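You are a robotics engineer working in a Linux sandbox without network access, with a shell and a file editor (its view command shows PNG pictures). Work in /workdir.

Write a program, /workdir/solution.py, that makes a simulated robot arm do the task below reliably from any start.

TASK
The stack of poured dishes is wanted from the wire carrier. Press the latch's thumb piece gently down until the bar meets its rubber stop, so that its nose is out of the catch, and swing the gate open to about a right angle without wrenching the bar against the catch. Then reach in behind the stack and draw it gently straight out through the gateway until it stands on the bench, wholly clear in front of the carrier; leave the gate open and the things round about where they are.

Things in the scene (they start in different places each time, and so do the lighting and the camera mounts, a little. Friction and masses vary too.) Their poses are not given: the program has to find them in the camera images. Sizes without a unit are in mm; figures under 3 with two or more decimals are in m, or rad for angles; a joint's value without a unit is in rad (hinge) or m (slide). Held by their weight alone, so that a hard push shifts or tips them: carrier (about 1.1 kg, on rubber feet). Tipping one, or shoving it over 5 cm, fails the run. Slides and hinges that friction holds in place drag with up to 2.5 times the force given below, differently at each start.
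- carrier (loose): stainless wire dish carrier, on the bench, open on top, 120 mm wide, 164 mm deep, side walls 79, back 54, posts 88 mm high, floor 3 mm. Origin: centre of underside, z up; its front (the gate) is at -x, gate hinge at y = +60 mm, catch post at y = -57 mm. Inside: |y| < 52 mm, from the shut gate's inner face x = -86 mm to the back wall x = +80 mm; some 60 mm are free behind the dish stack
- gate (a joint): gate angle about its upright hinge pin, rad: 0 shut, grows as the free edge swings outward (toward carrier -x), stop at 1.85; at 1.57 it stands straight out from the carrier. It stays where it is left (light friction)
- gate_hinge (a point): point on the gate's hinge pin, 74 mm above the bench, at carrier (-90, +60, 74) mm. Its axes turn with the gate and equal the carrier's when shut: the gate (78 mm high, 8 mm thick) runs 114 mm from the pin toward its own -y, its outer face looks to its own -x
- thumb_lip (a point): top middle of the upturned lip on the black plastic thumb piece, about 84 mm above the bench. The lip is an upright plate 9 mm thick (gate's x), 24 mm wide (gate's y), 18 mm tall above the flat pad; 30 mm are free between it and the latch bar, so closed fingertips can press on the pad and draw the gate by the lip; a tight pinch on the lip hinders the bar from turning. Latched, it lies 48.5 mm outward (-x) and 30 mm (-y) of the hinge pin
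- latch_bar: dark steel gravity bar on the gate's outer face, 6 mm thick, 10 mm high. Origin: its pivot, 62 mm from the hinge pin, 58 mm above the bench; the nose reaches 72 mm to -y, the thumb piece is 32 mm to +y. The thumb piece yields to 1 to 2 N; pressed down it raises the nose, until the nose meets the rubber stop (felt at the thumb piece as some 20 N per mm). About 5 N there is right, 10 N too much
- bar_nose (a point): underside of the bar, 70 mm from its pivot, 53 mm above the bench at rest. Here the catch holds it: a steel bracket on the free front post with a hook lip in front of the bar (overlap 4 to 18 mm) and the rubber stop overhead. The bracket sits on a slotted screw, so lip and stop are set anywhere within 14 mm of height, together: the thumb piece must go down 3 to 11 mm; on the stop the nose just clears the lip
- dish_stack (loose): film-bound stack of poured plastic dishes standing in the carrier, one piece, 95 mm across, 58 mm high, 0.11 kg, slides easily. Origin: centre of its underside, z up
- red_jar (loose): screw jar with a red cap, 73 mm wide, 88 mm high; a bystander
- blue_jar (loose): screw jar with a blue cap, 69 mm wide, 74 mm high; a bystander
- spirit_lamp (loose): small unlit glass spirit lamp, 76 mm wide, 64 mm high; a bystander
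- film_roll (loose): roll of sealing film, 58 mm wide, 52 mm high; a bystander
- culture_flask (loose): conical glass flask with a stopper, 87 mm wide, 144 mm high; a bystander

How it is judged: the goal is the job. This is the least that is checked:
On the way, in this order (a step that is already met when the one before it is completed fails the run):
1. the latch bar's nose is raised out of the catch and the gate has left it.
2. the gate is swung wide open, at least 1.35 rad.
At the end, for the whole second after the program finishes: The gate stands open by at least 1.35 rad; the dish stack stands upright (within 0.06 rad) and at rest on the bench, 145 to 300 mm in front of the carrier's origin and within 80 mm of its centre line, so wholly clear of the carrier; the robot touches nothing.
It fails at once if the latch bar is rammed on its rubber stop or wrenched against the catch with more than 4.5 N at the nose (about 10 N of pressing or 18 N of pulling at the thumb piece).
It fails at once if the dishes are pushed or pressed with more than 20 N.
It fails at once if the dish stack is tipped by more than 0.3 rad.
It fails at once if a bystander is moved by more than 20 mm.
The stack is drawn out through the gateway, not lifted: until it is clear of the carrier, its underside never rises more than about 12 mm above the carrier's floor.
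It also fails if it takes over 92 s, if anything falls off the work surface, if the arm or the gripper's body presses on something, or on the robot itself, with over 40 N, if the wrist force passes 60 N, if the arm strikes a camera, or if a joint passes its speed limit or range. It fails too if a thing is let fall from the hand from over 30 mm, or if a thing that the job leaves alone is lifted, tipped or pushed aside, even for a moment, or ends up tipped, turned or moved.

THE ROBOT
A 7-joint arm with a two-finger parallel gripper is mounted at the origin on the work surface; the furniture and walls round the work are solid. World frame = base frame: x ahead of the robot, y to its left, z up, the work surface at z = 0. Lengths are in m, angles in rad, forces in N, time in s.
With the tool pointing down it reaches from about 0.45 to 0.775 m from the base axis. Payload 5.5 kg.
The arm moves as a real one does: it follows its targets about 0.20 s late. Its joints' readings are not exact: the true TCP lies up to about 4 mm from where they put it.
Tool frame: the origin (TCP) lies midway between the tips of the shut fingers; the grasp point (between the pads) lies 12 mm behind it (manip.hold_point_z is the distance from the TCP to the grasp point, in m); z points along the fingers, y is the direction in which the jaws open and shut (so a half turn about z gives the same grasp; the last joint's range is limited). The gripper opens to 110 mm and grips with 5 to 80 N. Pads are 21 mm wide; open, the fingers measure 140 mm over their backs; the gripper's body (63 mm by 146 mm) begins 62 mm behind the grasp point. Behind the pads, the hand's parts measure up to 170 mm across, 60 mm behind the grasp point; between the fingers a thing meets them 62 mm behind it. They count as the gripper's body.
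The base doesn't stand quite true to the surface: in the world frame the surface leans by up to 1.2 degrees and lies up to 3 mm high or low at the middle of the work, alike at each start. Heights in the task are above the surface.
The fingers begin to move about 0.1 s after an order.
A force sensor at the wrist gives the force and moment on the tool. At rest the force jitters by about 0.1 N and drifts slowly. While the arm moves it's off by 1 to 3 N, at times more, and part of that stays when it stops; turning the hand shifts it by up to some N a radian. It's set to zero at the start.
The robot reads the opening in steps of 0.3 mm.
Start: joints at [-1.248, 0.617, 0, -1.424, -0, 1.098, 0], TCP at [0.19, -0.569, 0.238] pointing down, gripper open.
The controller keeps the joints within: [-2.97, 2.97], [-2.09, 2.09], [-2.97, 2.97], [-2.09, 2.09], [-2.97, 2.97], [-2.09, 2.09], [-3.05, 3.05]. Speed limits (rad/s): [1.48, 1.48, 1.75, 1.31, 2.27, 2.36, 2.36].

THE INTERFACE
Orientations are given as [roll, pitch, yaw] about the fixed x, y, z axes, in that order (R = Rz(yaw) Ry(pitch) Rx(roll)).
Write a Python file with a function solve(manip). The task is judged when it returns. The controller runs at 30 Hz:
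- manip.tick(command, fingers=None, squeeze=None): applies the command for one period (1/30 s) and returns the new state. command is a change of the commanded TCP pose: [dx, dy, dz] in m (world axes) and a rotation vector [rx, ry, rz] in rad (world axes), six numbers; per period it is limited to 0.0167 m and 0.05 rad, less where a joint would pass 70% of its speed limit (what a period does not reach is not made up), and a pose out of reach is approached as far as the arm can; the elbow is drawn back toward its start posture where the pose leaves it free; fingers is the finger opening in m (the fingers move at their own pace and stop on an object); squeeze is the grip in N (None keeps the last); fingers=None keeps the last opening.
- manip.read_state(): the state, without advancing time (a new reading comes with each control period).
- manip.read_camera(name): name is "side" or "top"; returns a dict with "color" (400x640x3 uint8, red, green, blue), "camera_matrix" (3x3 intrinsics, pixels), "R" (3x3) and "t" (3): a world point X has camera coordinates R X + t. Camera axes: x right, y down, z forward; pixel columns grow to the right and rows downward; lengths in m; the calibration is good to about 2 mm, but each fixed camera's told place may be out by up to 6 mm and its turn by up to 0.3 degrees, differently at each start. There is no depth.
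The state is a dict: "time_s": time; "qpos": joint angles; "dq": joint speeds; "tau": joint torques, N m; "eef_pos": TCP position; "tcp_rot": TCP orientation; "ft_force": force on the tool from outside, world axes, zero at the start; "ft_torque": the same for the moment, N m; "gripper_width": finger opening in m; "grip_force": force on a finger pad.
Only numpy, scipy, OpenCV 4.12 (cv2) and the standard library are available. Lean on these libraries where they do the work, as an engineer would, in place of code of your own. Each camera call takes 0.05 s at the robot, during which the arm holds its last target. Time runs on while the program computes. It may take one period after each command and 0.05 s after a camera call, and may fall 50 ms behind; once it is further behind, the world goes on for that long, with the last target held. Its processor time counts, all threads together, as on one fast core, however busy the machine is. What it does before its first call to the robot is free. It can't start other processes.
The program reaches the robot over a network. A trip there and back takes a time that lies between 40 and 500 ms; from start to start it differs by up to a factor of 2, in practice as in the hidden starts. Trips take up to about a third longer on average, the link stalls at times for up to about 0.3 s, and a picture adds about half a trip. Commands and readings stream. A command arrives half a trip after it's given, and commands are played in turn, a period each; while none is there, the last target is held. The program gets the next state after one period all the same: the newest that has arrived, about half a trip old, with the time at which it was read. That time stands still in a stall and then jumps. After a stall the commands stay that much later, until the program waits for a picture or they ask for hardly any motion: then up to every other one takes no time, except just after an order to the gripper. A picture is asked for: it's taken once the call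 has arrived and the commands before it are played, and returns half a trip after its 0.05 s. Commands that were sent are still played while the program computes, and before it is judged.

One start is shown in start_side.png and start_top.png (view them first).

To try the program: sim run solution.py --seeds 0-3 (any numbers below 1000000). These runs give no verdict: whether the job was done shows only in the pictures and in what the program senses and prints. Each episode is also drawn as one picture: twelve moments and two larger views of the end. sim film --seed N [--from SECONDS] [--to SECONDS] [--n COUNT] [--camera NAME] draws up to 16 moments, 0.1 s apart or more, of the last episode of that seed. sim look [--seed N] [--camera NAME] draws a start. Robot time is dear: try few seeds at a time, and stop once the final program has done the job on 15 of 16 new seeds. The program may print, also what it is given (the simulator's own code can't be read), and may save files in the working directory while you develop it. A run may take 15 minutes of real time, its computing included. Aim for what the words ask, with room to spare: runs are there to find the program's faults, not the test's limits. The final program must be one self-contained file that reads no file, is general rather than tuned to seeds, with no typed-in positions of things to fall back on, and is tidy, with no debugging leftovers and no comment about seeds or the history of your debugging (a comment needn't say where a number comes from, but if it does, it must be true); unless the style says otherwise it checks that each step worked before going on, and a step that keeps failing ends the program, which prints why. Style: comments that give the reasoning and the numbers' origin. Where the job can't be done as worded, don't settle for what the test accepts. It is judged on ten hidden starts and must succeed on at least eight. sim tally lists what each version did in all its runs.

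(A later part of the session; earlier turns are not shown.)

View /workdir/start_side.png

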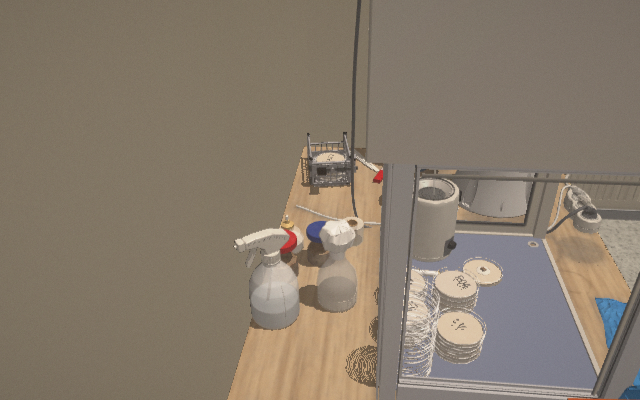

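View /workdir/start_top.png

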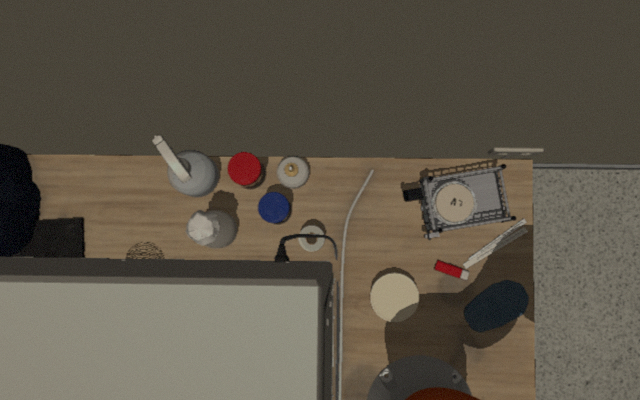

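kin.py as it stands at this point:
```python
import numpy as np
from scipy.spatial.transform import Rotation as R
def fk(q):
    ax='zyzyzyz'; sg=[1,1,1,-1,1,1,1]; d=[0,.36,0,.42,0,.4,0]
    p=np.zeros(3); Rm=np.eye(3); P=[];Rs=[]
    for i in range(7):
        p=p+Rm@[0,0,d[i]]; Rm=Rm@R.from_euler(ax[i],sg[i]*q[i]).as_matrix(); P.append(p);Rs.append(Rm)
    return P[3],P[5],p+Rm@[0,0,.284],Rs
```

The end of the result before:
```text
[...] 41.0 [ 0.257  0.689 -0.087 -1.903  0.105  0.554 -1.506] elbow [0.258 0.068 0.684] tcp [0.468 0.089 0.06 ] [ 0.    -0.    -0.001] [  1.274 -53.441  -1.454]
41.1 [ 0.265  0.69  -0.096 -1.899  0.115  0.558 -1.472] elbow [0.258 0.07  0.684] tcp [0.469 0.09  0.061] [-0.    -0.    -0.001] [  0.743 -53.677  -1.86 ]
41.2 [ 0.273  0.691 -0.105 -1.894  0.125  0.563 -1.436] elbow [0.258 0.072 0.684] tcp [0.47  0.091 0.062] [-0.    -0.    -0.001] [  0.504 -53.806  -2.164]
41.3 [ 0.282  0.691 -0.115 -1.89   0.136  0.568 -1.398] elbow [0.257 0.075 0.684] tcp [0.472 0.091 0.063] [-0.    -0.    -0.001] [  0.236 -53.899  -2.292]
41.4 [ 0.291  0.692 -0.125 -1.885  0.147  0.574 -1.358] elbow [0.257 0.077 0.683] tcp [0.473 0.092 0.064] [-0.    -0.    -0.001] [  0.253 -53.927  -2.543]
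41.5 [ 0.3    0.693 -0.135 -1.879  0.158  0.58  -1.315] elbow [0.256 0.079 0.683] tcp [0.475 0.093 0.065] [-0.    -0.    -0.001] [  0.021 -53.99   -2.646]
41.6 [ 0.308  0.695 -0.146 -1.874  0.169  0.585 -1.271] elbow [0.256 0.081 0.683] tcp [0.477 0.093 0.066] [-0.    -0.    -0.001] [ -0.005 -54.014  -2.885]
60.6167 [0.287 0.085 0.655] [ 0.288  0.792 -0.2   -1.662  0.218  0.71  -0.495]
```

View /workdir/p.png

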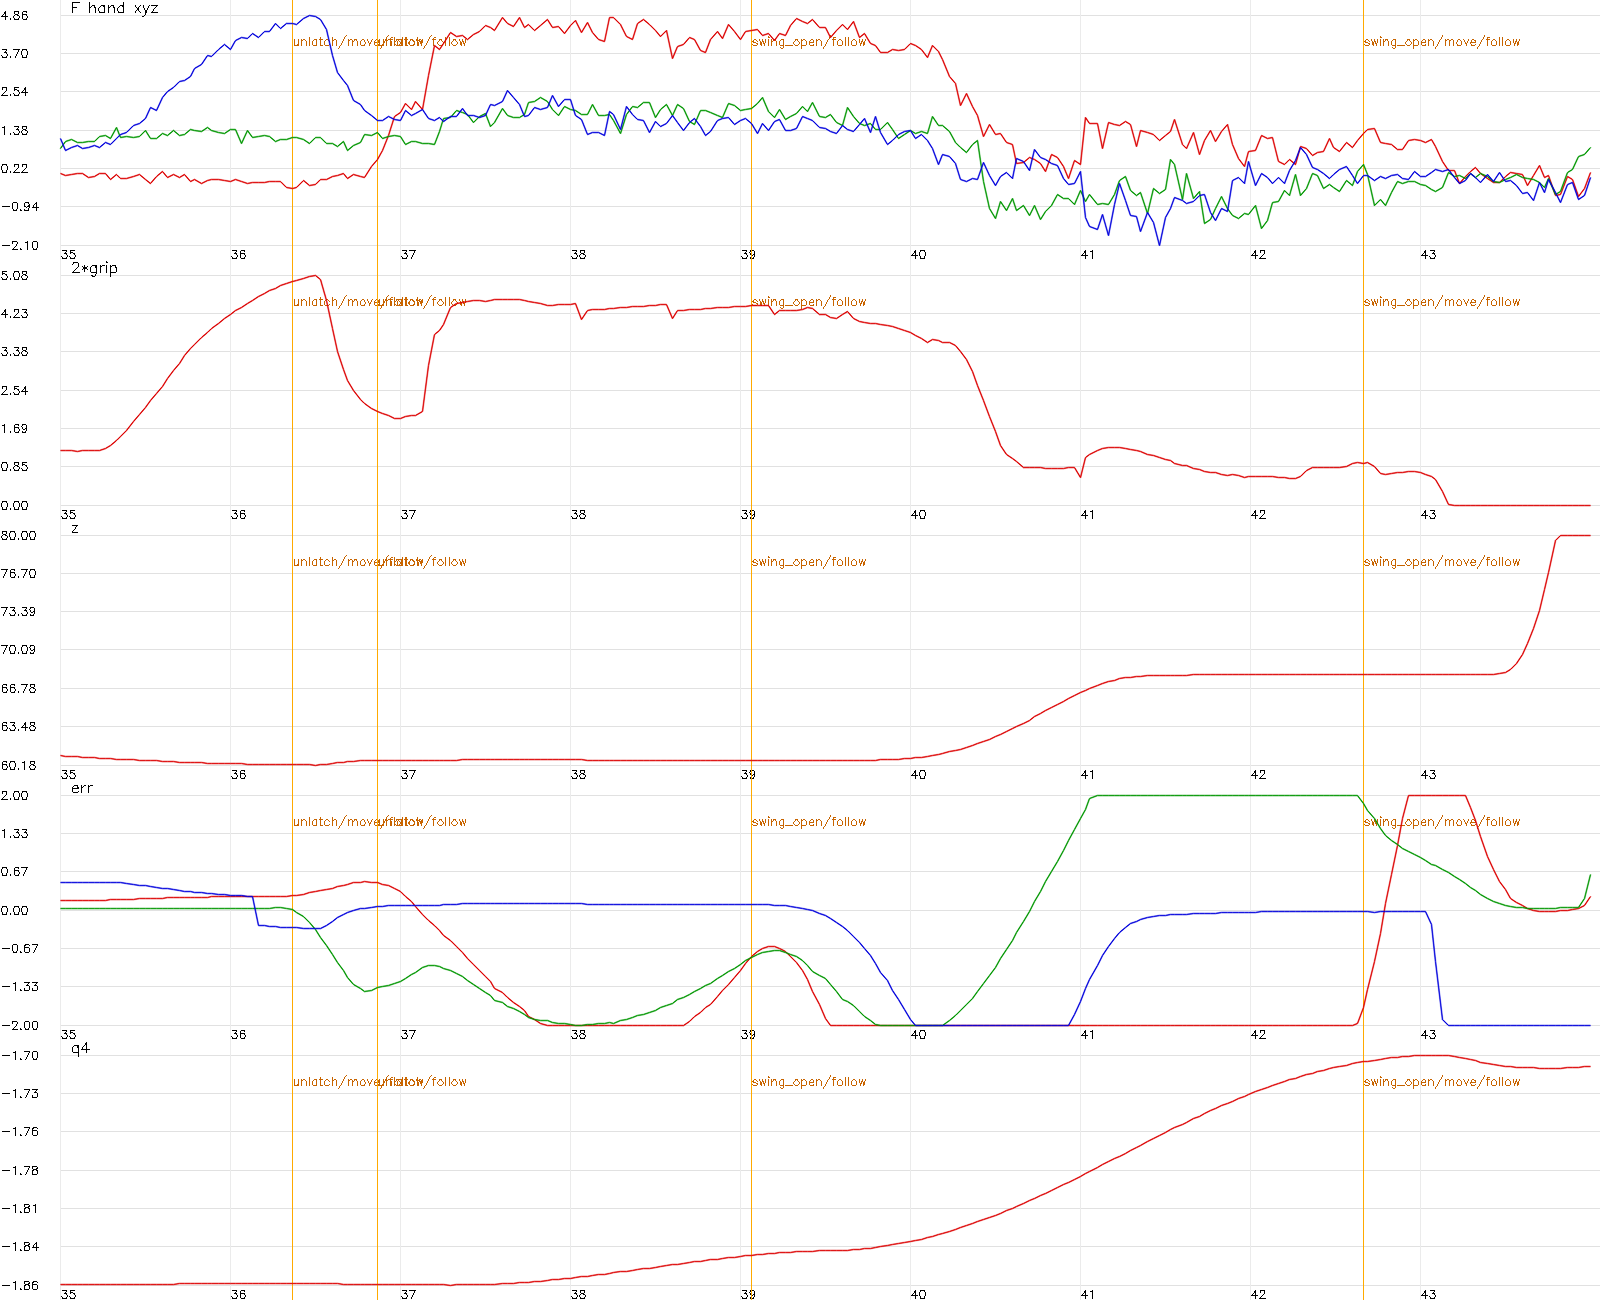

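```bash
cd /workdir; cat > ik.py <<'E'
import numpy as np,pickle
from scipy.spatial.transform import Rotation as R
from kin import fk
Q0=np.array([-1.248,.6173,0,-1.4244,0,1.0983,0])
def jac(q):
    ax=[2,1,2,1,2,1,2]; sg=[1,1,1,-1,1,1,1]; e,w,t,Rs=fk(q); s=np.array([0,0,.36]); P=[s,s,s,e,w,w,w]
    A=[sg[i]*Rs[i][:,ax[i]] for i in range(7)]
    return np.array([np.r_[np.cross(a,t-p),a] for a,p in zip(A,P)]).T,t,Rs[6],e
FL=np.diag([-1.,-1,1])
def step(q,p,Rm,g):
    for it in range(2):
        J,t,Rc,e=jac(q); err=np.r_[p-t,R.from_matrix(Rm@Rc.T).as_rotvec()]; Ji=np.linalg.pinv(J)
        q=q+Ji@err
        if it==0: q=q+(np.eye(7)-Ji@J)@(g*(Q0-q))
    return q
if __name__=='__main__':
    np.set_printoptions(precision=3,suppress=True,linewidth=200)
    for f in ('197323','207828','199167','176147'):
        L,_=pickle.load(open('data/run_%s.pkl'%f,'rb'))
        # gap
        i=[k for k,l in enumerate(L) if l['tag'] in('unlatch/move/follow','out')][0]
        ex=R.from_euler('z',L[i]['tcp_rot'][2]).apply([1,0,0])
        print(f,[(round((l['eef_pos']-L[i]['eef_pos'])@ex*1e3,2),round(2*l['grip_force'],1)) for l in L[i+12:i+36:2]])
    L,_=pickle.load(open('data/run_197323.pkl','rb'))
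    print(fk(L[0]['qpos'])[3][6],R.from_euler('xyz',L[0]['tcp_rot']).as_matrix())
    for g in (np.full(7,.01),np.array([0,0,1,0,0,0,0])*.02,np.array([0,0,1,0,0,0,0])*.03,np.array([0,1,1,1,1,1,0])*.01,np.array([0,1,1,1,1,1,0])*.015):
        q=L[0]['qpos']; E=[]
        for l in L[::1]:
            _,_,t,Rs=fk(l['qpos']); q=step(q,t,Rs[6],g); E.append(q[2]-l['qpos'][2])
        print(g,np.array(E)[::100],E[-1])
E
python3 ik.py
```

```text
197323 [(np.float64(-0.08), 2.1), (np.float64(-0.16), 2.0), (np.float64(-0.27), 1.9), (np.float64(-0.49), 1.9), (np.float64(-0.72), 3.2), (np.float64(-0.87), 4.0), (np.float64(-1.03), 3.8), (np.float64(-1.15), 3.8), (np.float64(-1.23), 4.0), (np.float64(-1.28), 4.1), (np.float64(-1.35), 4.0), (np.float64(-1.43), 4.0)]
207828 [(np.float64(-0.0), 2.3), (np.float64(-0.05), 2.1), (np.float64(-0.13), 2.0), (np.float64(-0.23), 1.9), (np.float64(-0.4), 2.0), (np.float64(-0.61), 2.0), (np.float64(-0.86), 3.1), (np.float64(-0.98), 3.9), (np.float64(-1.08), 4.4), (np.float64(-1.15), 4.5), (np.float64(-1.2), 4.5), (np.float64(-1.26), 4.5)]
199167 [(np.float64(-0.01), 2.5), (np.float64(-0.02), 2.2), (np.float64(-0.07), 2.0), (np.float64(-0.16), 1.9), (np.float64(-0.29), 1.8), (np.float64(-0.52), 1.9), (np.float64(-0.77), 3.4), (np.float64(-0.92), 3.6), (np.float64(-1.08), 3.8), (np.float64(-1.18), 3.8), (np.float64(-1.25), 3.8), (np.float64(-1.31), 3.9)]
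176147 [(np.float64(-0.0), 2.9), (np.float64(-0.02), 2.9), (np.float64(-0.06), 2.8), (np.float64(-0.12), 2.8), (np.float64(-0.2), 2.8), (np.float64(-0.34), 2.8), (np.float64(-0.52), 2.8), (np.float64(-0.68), 4.6), (np.float64(-0.8), 4.6), (np.float64(-0.95), 4.7), (np.float64(-1.06), 4.8), (np.float64(-1.13), 4.9)]
[[-0.317  0.948  0.001]
 [ 0.948  0.317 -0.002]
 [-0.002  0.    -1.   ]] [[-0.317  0.948  0.001]
 [ 0.948  0.317 -0.002]
 [-0.002  0.    -1.   ]]
[0.01 0.01 0.01 0.01 0.01 0.01 0.01] [-0.     0.223  0.425  0.576  0.662  0.707  0.728  0.744  0.754  0.743  0.736  0.73   0.731] 0.7382835344394392
[0.   0.   0.02 0.   0.   0.   0.  ] [-0.     0.022 -0.042 -0.022 -0.01  -0.007  0.004  0.006  0.004  0.003  0.002  0.001 -0.002] -0.007205331589154512
[0.   0.   0.03 0.   0.   0.   0.  ] [-0.    -0.049 -0.143 -0.107 -0.073 -0.051 -0.025 -0.012 -0.007 -0.002 -0.     0.     0.003] 0.004875555647670976
[0.   0.01 0.01 0.01 0.01 0.01 0.  ] [-0.     0.085  0.032  0.023  0.018  0.01   0.014  0.012  0.008  0.005  0.003  0.002 -0.   ] -0.004908977688423688
[0.    0.015 0.015 0.015 0.015 0.015 0.   ] [-0.     0.032 -0.066 -0.071 -0.056 -0.043 -0.021 -0.01  -0.006 -0.001  0.     0.     0.004] 0.007428813184767208
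```

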